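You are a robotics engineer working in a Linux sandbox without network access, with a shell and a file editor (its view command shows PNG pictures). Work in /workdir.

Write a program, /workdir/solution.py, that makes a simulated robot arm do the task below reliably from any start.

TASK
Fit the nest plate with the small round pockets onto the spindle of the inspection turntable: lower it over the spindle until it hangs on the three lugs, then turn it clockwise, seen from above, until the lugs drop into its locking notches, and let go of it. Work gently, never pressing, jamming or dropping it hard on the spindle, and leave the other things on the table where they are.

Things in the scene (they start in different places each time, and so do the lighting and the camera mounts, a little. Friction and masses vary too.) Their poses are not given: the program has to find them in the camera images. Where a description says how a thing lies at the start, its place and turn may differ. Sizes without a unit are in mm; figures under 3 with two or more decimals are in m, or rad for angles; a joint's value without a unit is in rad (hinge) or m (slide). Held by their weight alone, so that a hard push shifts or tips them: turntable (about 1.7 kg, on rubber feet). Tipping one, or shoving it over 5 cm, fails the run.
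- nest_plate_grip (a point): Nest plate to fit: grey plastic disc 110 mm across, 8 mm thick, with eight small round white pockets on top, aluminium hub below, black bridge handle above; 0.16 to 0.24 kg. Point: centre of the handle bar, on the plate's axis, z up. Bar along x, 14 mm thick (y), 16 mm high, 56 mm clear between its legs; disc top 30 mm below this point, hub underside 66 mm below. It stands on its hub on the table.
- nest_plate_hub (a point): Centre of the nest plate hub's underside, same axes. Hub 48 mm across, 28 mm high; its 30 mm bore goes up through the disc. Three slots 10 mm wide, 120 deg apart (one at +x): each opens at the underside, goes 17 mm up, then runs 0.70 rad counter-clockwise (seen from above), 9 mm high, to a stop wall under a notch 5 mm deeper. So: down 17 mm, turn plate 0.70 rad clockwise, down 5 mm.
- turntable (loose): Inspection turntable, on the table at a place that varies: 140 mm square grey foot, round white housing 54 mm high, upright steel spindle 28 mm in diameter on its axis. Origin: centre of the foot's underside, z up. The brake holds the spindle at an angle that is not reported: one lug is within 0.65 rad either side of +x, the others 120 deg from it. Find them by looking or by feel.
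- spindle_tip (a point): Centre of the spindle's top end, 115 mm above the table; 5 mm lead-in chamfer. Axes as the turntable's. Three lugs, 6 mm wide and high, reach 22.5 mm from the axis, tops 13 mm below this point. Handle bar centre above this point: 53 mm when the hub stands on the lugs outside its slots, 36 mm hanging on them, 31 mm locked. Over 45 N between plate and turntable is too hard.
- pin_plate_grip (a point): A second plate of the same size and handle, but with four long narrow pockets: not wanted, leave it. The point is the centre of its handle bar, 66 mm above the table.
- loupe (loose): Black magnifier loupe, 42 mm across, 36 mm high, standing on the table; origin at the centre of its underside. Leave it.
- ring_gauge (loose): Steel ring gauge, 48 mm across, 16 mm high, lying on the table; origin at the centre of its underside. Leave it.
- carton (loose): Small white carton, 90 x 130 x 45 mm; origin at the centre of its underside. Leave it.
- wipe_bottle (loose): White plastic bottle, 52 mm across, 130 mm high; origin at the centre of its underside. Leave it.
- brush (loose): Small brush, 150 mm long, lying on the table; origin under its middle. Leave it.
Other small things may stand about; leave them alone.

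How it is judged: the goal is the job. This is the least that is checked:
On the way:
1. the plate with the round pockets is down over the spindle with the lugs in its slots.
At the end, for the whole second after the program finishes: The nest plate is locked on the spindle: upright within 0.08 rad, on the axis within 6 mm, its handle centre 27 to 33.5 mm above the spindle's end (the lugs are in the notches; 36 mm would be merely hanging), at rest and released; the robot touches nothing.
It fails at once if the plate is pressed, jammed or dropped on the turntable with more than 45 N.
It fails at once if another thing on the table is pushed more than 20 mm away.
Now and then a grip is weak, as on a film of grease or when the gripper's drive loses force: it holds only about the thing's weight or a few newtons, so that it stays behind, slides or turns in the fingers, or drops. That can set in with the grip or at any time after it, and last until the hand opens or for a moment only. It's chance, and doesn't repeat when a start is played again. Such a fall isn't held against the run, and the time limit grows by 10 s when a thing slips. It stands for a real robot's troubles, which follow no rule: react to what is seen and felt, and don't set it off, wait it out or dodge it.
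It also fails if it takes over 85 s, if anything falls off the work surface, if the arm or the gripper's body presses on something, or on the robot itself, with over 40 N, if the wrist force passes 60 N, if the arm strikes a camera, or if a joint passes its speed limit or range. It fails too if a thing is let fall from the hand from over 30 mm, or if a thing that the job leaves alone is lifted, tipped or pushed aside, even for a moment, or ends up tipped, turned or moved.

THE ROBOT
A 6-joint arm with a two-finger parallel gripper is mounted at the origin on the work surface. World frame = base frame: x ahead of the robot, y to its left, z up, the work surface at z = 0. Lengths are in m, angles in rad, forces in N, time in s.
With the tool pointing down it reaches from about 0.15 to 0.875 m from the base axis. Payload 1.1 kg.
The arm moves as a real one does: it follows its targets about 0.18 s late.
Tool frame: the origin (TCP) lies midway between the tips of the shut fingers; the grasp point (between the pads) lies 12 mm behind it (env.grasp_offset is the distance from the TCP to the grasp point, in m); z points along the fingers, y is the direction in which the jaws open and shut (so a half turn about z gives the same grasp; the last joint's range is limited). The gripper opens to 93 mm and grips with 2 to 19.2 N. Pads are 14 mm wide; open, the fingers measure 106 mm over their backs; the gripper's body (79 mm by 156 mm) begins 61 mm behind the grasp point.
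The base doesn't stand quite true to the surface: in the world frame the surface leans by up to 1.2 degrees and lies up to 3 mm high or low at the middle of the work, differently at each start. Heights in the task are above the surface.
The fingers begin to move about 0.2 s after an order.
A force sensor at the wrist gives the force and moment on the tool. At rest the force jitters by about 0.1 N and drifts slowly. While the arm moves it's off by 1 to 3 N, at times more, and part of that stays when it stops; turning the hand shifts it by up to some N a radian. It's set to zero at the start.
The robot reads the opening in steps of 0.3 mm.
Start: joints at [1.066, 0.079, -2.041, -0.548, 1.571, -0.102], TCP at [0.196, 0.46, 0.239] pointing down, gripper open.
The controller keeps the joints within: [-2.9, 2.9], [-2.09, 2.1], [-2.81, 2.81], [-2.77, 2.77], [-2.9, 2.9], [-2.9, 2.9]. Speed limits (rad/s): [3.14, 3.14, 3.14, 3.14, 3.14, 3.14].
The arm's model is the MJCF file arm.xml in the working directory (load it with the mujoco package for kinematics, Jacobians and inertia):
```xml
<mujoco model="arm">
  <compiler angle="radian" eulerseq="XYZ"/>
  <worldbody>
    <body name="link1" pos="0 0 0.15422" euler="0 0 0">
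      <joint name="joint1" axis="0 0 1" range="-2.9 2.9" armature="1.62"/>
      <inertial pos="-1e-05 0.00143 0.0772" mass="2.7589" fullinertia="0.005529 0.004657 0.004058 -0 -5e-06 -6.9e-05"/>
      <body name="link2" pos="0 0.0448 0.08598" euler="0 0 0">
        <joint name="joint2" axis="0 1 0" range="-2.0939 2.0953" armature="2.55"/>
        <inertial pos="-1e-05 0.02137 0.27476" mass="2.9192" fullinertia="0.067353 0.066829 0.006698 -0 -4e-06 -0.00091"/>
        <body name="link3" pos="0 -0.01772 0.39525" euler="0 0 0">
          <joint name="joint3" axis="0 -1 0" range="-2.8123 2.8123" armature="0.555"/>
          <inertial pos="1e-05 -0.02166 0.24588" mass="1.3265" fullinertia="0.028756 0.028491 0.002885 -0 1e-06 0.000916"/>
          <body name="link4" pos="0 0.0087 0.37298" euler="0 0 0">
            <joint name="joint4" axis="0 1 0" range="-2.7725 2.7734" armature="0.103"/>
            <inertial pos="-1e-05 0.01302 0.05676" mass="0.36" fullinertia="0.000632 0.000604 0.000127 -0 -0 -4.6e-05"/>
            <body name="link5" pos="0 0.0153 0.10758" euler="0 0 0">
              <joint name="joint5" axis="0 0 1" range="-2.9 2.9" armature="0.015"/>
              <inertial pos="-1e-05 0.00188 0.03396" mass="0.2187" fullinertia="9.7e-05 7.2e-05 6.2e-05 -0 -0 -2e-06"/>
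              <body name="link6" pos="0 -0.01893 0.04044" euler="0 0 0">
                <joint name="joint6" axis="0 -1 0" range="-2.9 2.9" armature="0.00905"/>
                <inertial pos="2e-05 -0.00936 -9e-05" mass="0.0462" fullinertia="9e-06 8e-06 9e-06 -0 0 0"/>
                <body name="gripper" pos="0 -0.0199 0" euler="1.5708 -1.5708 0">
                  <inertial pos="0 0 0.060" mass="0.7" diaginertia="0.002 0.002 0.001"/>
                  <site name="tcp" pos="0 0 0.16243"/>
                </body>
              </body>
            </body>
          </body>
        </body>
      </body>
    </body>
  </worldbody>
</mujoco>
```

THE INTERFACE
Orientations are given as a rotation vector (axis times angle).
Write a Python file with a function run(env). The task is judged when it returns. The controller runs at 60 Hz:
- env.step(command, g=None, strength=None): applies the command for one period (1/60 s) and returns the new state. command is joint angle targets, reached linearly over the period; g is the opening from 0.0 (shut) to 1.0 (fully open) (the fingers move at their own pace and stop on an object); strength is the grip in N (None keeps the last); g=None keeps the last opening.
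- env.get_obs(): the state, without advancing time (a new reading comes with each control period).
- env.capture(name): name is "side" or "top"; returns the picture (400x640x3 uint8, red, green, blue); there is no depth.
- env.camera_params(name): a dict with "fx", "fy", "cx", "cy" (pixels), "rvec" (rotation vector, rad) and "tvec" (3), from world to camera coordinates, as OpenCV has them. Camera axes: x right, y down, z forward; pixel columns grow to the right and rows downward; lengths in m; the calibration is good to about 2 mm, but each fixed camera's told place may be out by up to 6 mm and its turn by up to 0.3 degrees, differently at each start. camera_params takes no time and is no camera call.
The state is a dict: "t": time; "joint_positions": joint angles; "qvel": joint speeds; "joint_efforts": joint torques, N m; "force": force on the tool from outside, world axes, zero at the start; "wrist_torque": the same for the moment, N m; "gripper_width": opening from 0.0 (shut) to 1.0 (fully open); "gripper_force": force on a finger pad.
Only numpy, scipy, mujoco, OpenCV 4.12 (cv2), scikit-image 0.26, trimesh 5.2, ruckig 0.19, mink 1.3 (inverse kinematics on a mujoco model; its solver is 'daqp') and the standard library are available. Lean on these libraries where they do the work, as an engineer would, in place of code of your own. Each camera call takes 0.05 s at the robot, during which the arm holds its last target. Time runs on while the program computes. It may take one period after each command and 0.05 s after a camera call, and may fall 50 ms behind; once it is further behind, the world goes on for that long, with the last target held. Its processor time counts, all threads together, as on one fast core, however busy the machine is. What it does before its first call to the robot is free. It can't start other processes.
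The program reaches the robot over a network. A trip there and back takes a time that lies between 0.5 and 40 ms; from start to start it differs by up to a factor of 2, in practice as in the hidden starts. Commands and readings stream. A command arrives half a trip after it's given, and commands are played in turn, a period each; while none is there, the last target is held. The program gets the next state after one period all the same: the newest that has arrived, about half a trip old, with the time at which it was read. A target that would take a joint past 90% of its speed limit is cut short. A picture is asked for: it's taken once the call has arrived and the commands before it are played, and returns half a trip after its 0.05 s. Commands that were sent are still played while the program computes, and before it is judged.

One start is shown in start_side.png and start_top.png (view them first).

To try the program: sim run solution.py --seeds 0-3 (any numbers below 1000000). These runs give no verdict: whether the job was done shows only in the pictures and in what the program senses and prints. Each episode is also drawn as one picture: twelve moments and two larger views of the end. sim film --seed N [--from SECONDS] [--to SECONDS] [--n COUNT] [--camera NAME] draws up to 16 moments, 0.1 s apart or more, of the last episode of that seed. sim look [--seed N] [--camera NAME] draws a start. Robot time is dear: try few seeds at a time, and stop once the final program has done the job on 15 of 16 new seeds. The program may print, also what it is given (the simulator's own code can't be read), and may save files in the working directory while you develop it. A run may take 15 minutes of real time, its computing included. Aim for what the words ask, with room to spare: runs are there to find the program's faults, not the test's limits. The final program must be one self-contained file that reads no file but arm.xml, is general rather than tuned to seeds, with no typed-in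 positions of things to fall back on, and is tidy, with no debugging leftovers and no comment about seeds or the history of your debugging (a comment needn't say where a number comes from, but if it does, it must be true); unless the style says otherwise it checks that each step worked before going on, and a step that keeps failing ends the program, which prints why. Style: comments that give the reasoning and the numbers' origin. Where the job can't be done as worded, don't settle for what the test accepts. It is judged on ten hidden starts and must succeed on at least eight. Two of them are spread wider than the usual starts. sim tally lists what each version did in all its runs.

View /workdir/start_side.png

View /workdir/start_top.png

```bash
cd /workdir; ls -la; sim --help; sim run --help; sim look --help; sim film --help; nproc; python -V
```

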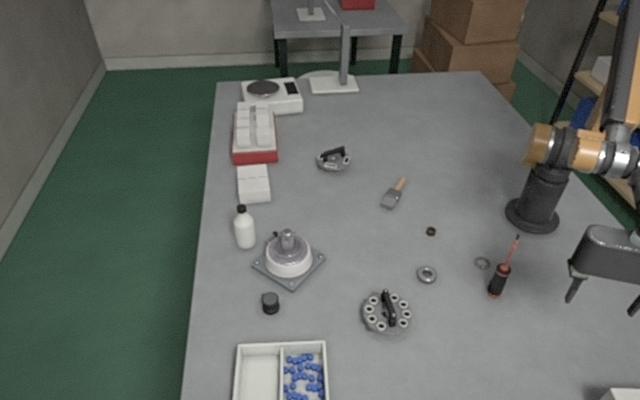

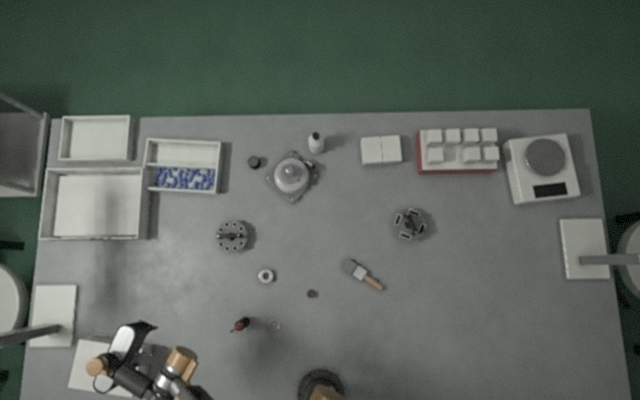

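```text
total 652
drwxr-xr-x  3 agent agent   4096 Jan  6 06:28 .
drwxr-xr-x 23 root  root    4096 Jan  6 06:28 ..
-rw-r--r--  1 agent agent   2072 Jan  1  1970 arm.xml
drwxr-xr-x  2 agent agent   4096 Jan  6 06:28 pics
-rw-r--r--  1 agent agent 326072 Jan  1  1970 start_side.png
-rw-r--r--  1 agent agent 320361 Jan  1  1970 start_top.png
usage: sim [-h] {run,look,film,tally} ...

positional arguments:
  {run,look,film,tally}

options:
  -h, --help            show this help message and exit
usage: sim run [-h] [--seeds SEEDS] [--film] program

positional arguments:
  program

options:
  -h, --help     show this help message and exit
  --seeds SEEDS
  --film
usage: sim look [-h] [--seed SEED] [--camera CAMERA]

options:
  -h, --help       show this help message and exit
  --seed SEED
  --camera CAMERA
usage: sim film [-h] [--seed SEED] [--from START] [--to STOP] [--n N]
                [--camera CAMERA]

options:
  -h, --help       show this help message and exit
  --seed SEED
  --from START
  --to STOP
  --n N
  --camera CAMERA
4
Python 3.13.15
```

```bash
cd /workdir; mkdir -p d; cat > cap.py <<'E'
import numpy as np, pickle, time, os
def run(env):
    o=env.get_obs()
    D={'obs':o}
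    for c in ('side','top'):
        D[c]=[env.capture(c) for _ in range(4)]
        D[c+'_p']=env.camera_params(c)
        print(c,D[c+'_p'])
    print(o, env.grasp_offset, [a for a in dir(env) if a[0]!='_'])
    n=len([f for f in os.listdir('d') if f.startswith('cap')])
    pickle.dump(D,open(f'd/cap{n}.pkl','wb'))
E
time sim run cap.py --seeds 0-1; ls d pics
```

```text
seed 0: ran (1.71 s)
  peaks (forces smoothed over 0.04 s; joint_speed as a share of its limit): {'wrist_N': 0.05, 'joint_speed': 0.0}
  printed:
    side {'fx': 438.50903828644437, 'fy': 438.50903828644437, 'cx': 323.10849410802854, 'cy': 201.94091840626086, 'rvec': array([ 0.16741709,  2.78680575, -1.27924996]), 'tvec': array([0.59829707, 0.0398109 , 1.25747456])}
    top {'fx': 380.0230194211819, 'fy': 380.0230194211819, 'cx': 317.3926108856197, 'cy': 200.18178270182742, 'rvec': array([ 2.12332123, -2.14057304,  0.16545936]), 'tvec': array([-0.01197072,  0.60952423,  1.20723489])}
    {'t': 0.0, 'joint_positions': array([ 1.06570159,  0.07885851, -2.04055687, -0.54762668,  1.57080759,
           -0.10230307]), 'qvel': array([ 0.00022056, -0.00345478, -0.00014463,  0.00061341,  0.00011797,
           -0.00022317]), 'joint_efforts': array([-2.60285777e-02, -1.25249987e+01,  9.52432073e+00, -1.66505921e+00,
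           -7.78291203e-03,  4.04326434e-03]), 'force': array([0., 0., 0.]), 'wrist_torque': array([-3.71193880e-05, -5.22281648e-04,  3.15933600e-04]), 'gripper_force': 0.0, 'gripper_width': 0.9988079896907216} 0.0115 ['IKError', 'camera_params', 'capture', 'get_obs', 'grasp_offset', 'step']
seed 1: ran (1.71 s)
  peaks (forces smoothed over 0.04 s; joint_speed as a share of its limit): {'wrist_N': 0.01, 'joint_speed': 0.0}
  printed:
    side {'fx': 438.50903828644437, 'fy': 438.50903828644437, 'cx': 323.10849410802854, 'cy': 201.94091840626086, 'rvec': array([ 0.22427927,  2.78097303, -1.29103887]), 'tvec': array([0.59316196, 0.00998541, 1.28384039])}
    top {'fx': 380.0230194211819, 'fy': 380.0230194211819, 'cx': 317.3926108856197, 'cy': 200.18178270182742, 'rvec': array([ 2.11804968, -2.161258  ,  0.16533092]), 'tvec': array([0.01124028, 0.60650671, 1.23275022])}
    {'t': 0.0, 'joint_positions': array([ 1.06571024,  0.07924774, -2.04053847, -0.54761705,  1.57081324,
           -0.10229923]), 'qvel': array([ 2.02149324e-05,  1.24811541e-04, -1.44014764e-04, -3.24457315e-04,
            8.82665163e-04,  8.69710125e-04]), 'joint_efforts': array([-1.57306570e-01, -9.78530815e+00,  9.58431873e+00, -1.67554370e+00,
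           -1.61208767e-03,  9.36084666e-03]), 'force': array([0., 0., 0.]), 'wrist_torque': array([0.00605354, 0.00403546, 0.00228104]), 'gripper_force': 0.0, 'gripper_width': 0.9988079896907216} 0.0115 ['IKError', 'camera_params', 'capture', 'get_obs', 'grasp_offset', 'step']
2 run
d:
cap0.pkl
cap1.pkl

pics:

real	0m4.008s
user	0m0.030s
sys	0m0.004s
```

```bash
cd /workdir; sim run cap.py --seeds 2-11 | grep seed; cat > v.py <<'E'
import pickle,cv2,numpy as np
for c in ('side','top'):
    ims=[]
    for i in range(12):
        D=pickle.load(open(f'd/cap{i}.pkl','rb'))
        p=D[c+'_p'];R=cv2.Rodrigues(p['rvec'])[0]
        print(c,-R.T@p['tvec'], np.std(np.array(D[c],float),0).mean())
        im=np.mean(D[c],0).astype(np.uint8)
        ims.append(im[100:400,160:560] if c=='side' else im[80:380,140:540])
    cv2.imwrite(f'd/{c}.png',np.vstack([np.hstack(ims[i*4:i*4+4]) for i in range(3)])[...,::-1])
E
python v.py
```

View /workdir/d/side.png

View /workdir/d/top.png

```text
seed 2: ran (1.71 s)
seed 3: ran (1.71 s)
seed 4: ran (1.72 s)
seed 5: ran (1.71 s)
seed 6: ran (1.71 s)
seed 7: ran (1.72 s)
seed 8: ran (1.71 s)
seed 9: ran (1.72 s)
seed 10: ran (1.71 s)
seed 11: ran (1.71 s)
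side [0.72806501 0.84218723 0.83751332] 1.62915546004378
side [0.74122739 0.86670618 0.83641456] 1.4774071224640806
side [0.69087616 0.87054392 0.83089298] 1.6288766217585058
side [0.72057291 0.8576824  0.87348834] 1.5705546514610491
side [0.71068967 0.8478329  0.859145  ] 1.5576571669248527
side [0.75301916 0.841659   0.85256229] 1.6638248627924828
side [0.75223164 0.87401434 0.83900862] 1.5432974361430594
side [0.74838623 0.85454765 0.86127292] 1.695179991925769
side [0.7013406  0.83332635 0.86201024] 1.7096976024324448
side [0.73991561 0.84909517 0.84205715] 1.9871051693478863
side [0.75664954 0.86372595 0.87041111] 1.6098139696824723
side [0.72781533 0.85504384 0.8606966 ] 1.669845860155118
top [ 0.40442563 -0.02718374  1.29026359] 1.5070327378928556
top [ 4.08182636e-01 -8.10821146e-04  1.31188266e+00] 1.3697974645153774
top [ 0.3848908  -0.00964336  1.30870251] 1.5718255758922028
top [ 0.39328147 -0.00351824  1.31290782] 1.6976957970452888
top [ 0.39690759 -0.01273629  1.29907206] 1.6636060363618368
top [ 0.40298598 -0.01071016  1.31749582] 1.5654913680184945
top [0.41451423 0.00644494 1.31517997] 1.5558241802766306
top [0.42751097 0.00838793 1.30554264] 1.6418760809570452
top [ 0.37116133 -0.03266382  1.29186554] 1.5660605021806504
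top [ 0.44219042 -0.02094101  1.30686981] 1.495695002001489
top [ 0.44124334 -0.02198394  1.32266542] 1.669083114891956
top [ 0.38320077 -0.00175009  1.31501804] 1.4920073371690108
```

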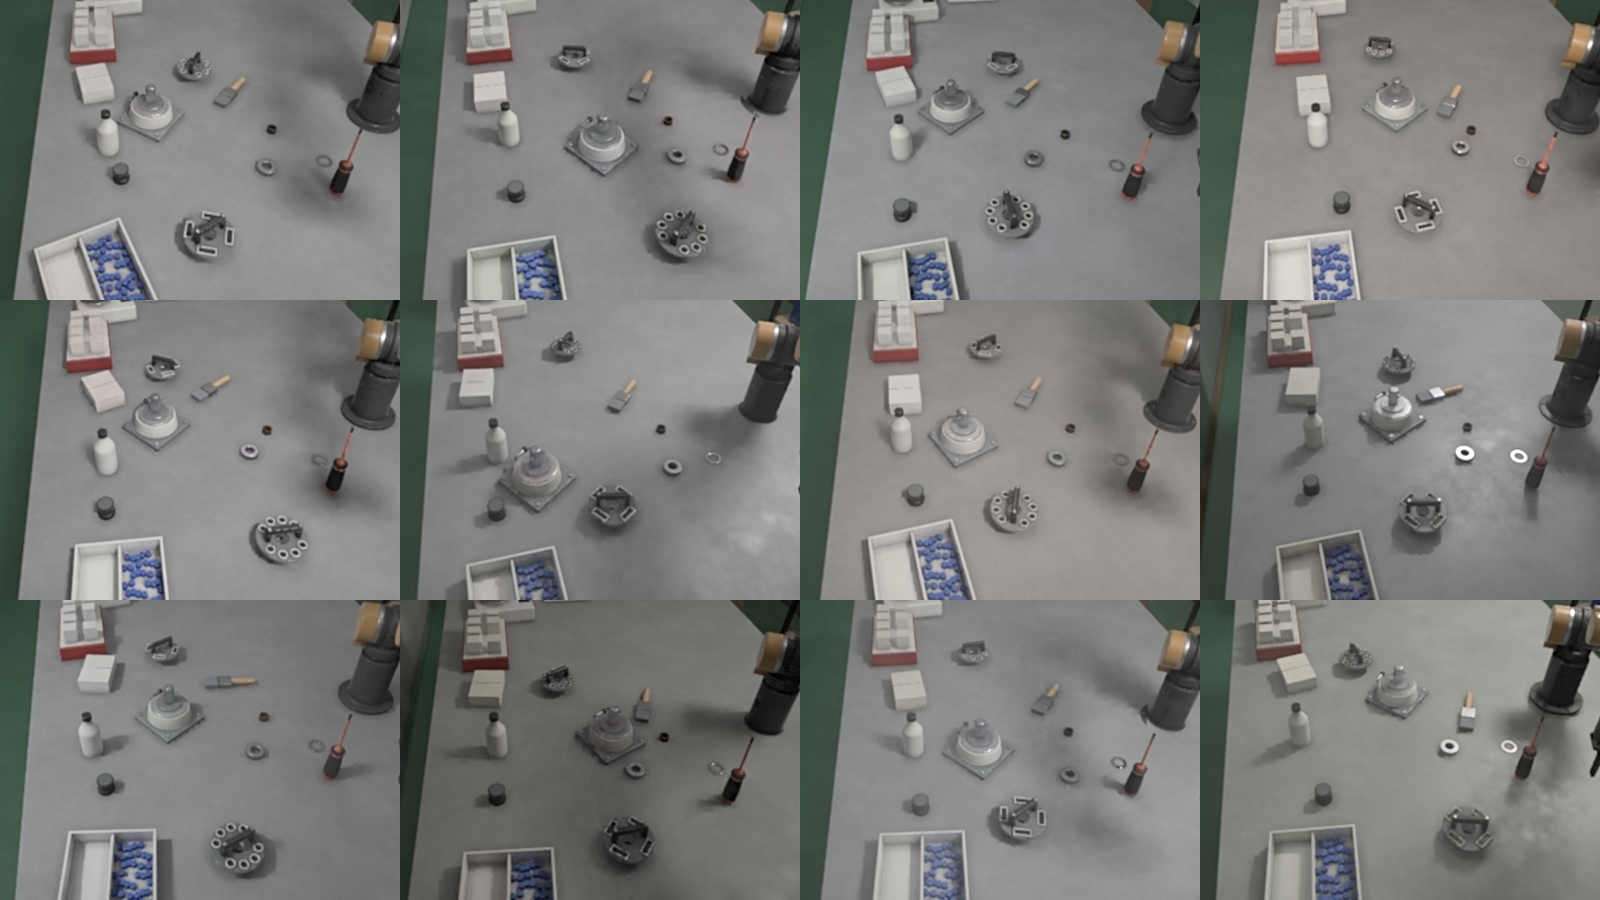

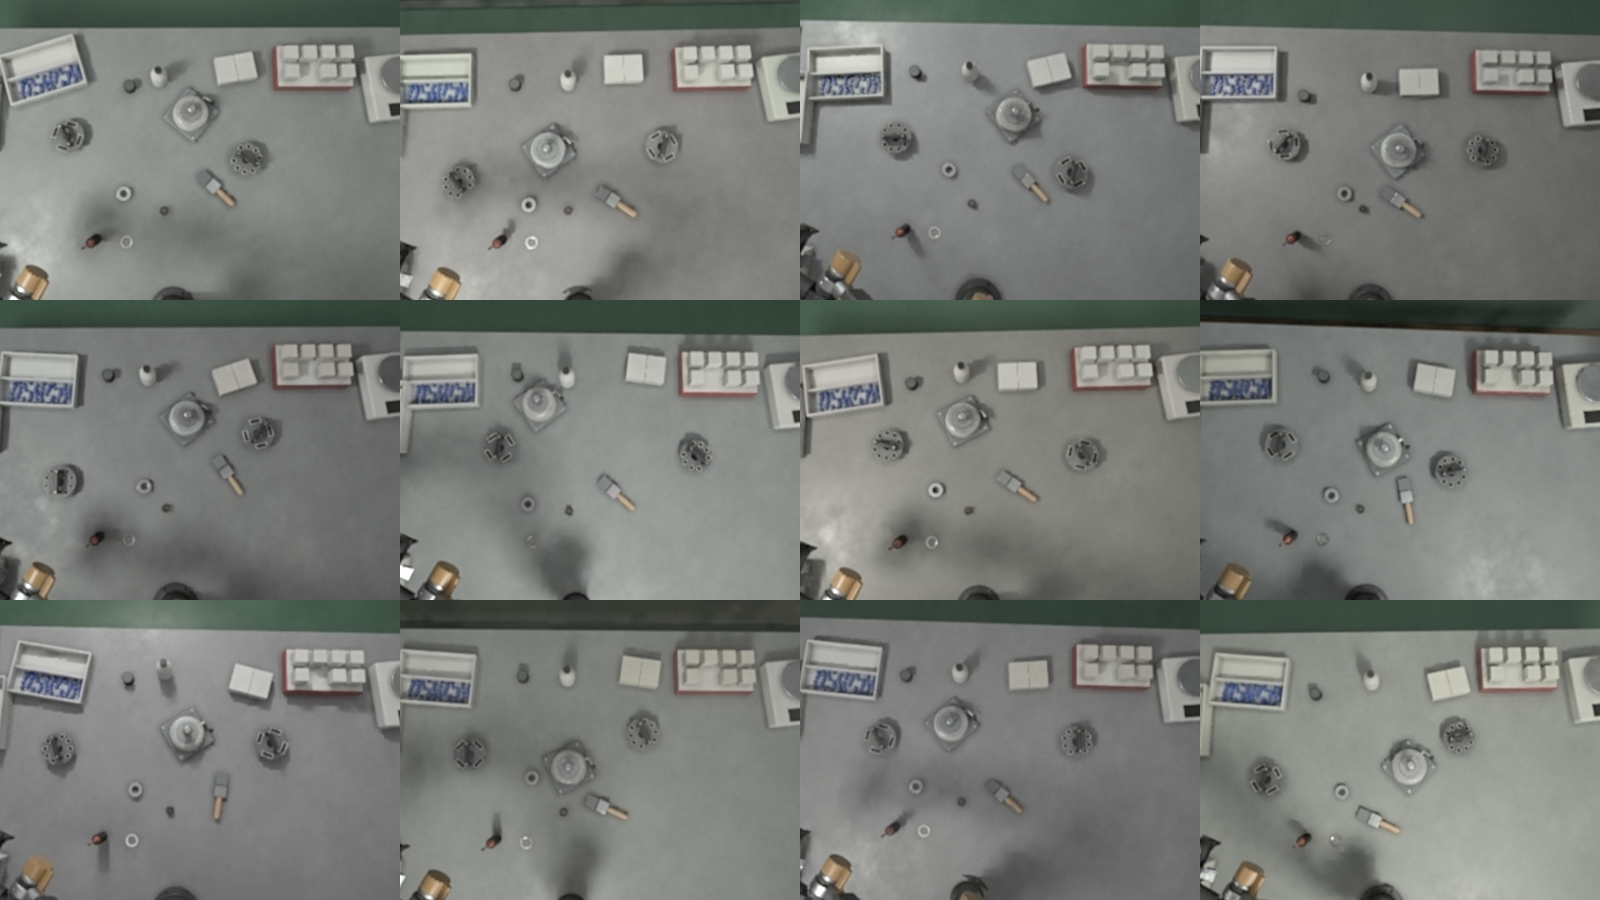

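```bash
cd /workdir; cat > v2.py <<'E'
import pickle,cv2,numpy as np
# hand-picked px in the montage
S={0:[(152,113),(195,67),(209,234)],1:[(202,143),(282,234),(174,56)],2:[(152,105),(210,214),(203,63)],7:[(192,115),(198,63),(223,212)]}
T={0:[(191,113),(247,157),(68,134)],1:[(150,150),(60,181),(262,145)],2:[(214,115),(96,137),(273,173)],7:[(183,148),(248,169),(79,142)]}
rows=[]
for i in S:
    D=pickle.load(open(f'd/cap{i}.pkl','rb'))
    r=[]
    for c,P,o,h in (('side',S,(160,100),38),('top',T,(140,80),30)):
        im=np.mean(D[c],0).astype(np.uint8)
        for x,y in P[i]:
            x+=o[0];y+=o[1]
            r.append(cv2.resize(im[y-h:y+h,x-h:x+h],(320,320),interpolation=cv2.INTER_CUBIC))
    rows.append(np.hstack(r))
cv2.imwrite('d/z.png',np.vstack(rows)[...,::-1])
E
python v2.py
```

View /workdir/d/z.png

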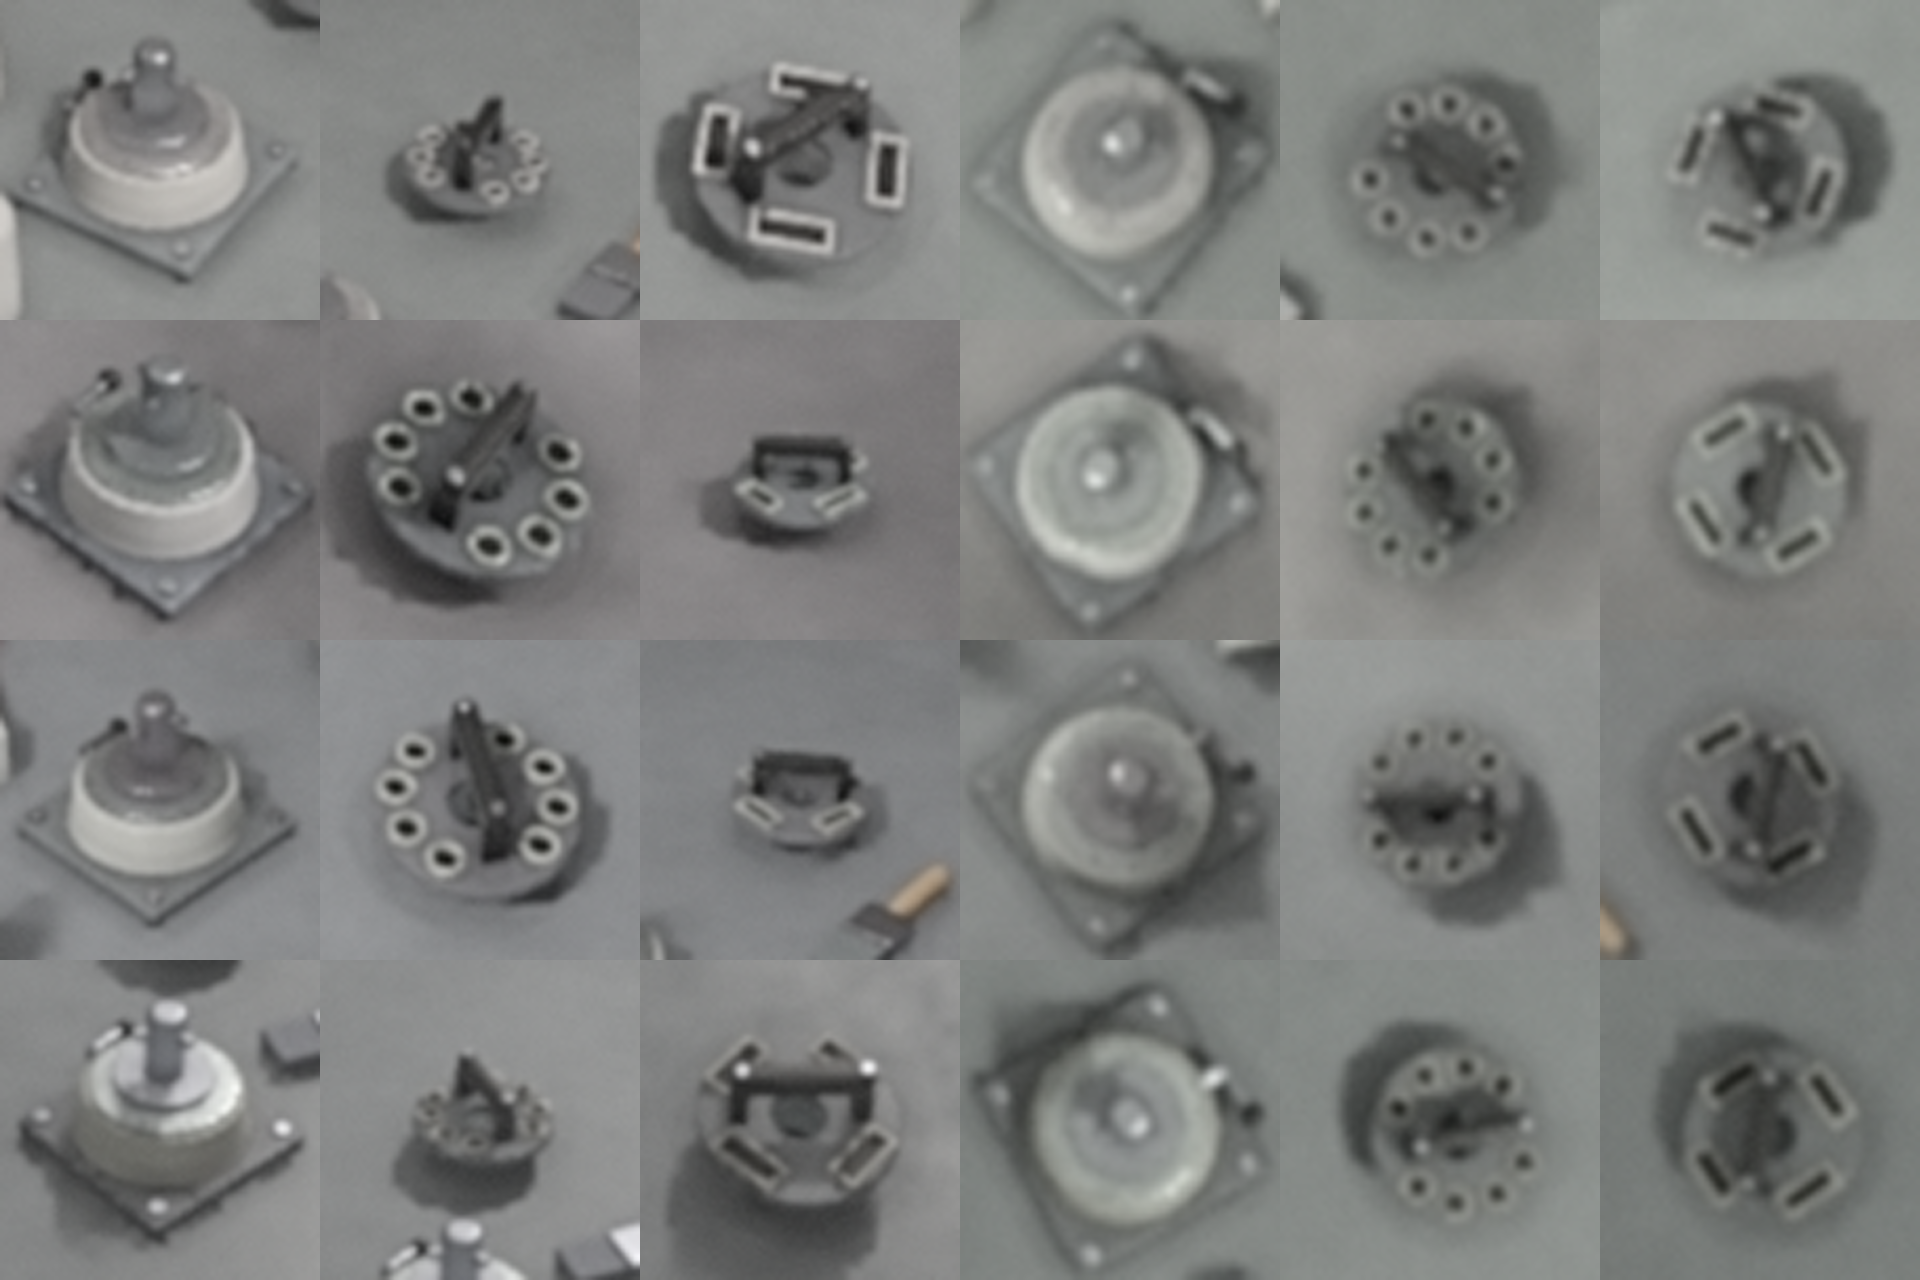

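```bash
cd /workdir; cat > vis0.py <<'E'
import pickle,cv2,numpy as np
from scipy.spatial.transform import Rotation as Rot
class Cam:
    def __init__(s,p):
        s.R=cv2.Rodrigues(np.array(p['rvec']))[0]; s.t=np.array(p['tvec']); s.f=np.array([p['fx'],p['fy']]); s.c=np.array([p['cx'],p['cy']]); s.pos=-s.R.T@s.t
    def proj(s,P):
        Q=P@s.R.T+s.t
        return Q[...,:2]/Q[...,2:]*s.f+s.c
    def back(s,uv,z):
        d=s.R.T@np.r_[(np.array(uv)-s.c)/s.f,1]; return s.pos+d*(z-s.pos[2])/d[2]
def load(i):
    D=pickle.load(open(f'd/cap{i}.pkl','rb'))
    return {c:(Cam(D[c+'_p']),np.mean(D[c],0).astype(np.float32)) for c in('side','top')}
def rect(cam,im,ctr,h,res,yaw=0):
    g=np.arange(-h,h,res); X,Y=np.meshgrid(g,-g)
    c,s=np.cos(yaw),np.sin(yaw)
    P=np.stack([c*X-s*Y,s*X+c*Y,0*X],-1)+ctr
    uv=cam.proj(P).astype(np.float32)
    return cv2.remap(im,uv[...,0],uv[...,1],cv2.INTER_LANCZOS4)
E
cat > v3.py <<'E'
from vis0 import *
out=[]
for i,c,px,z,h in[(1,'side',(282+160,236+100),.038,.08),(2,'side',(210+160,216+100),.038,.08),(0,'side',(209+160,236+100),.038,.08),(1,'top',(150+140,150+80),.054,.1)]:
    cam,im=load(i)[c]; p=cam.back(px,z); print(p)
    r=rect(cam,im,p,h,h/400).clip(0,255).astype(np.uint8)
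    for k in range(0,800,int(.01/(h/400))): r[k,::6]=(255,0,0); r[::6,k]=(255,0,0)
    out.append(r)
cv2.imwrite('d/z.png',np.vstack([np.hstack(out[:2]),np.hstack(out[2:])])[...,::-1])
E
python v3.py
```

View /workdir/d/z.png

```text
[0.41599669 0.39815092 0.038     ]
[0.52469697 0.30042603 0.038     ]
[0.5538565  0.35220329 0.038     ]
[0.50751126 0.09165119 0.054     ]
```

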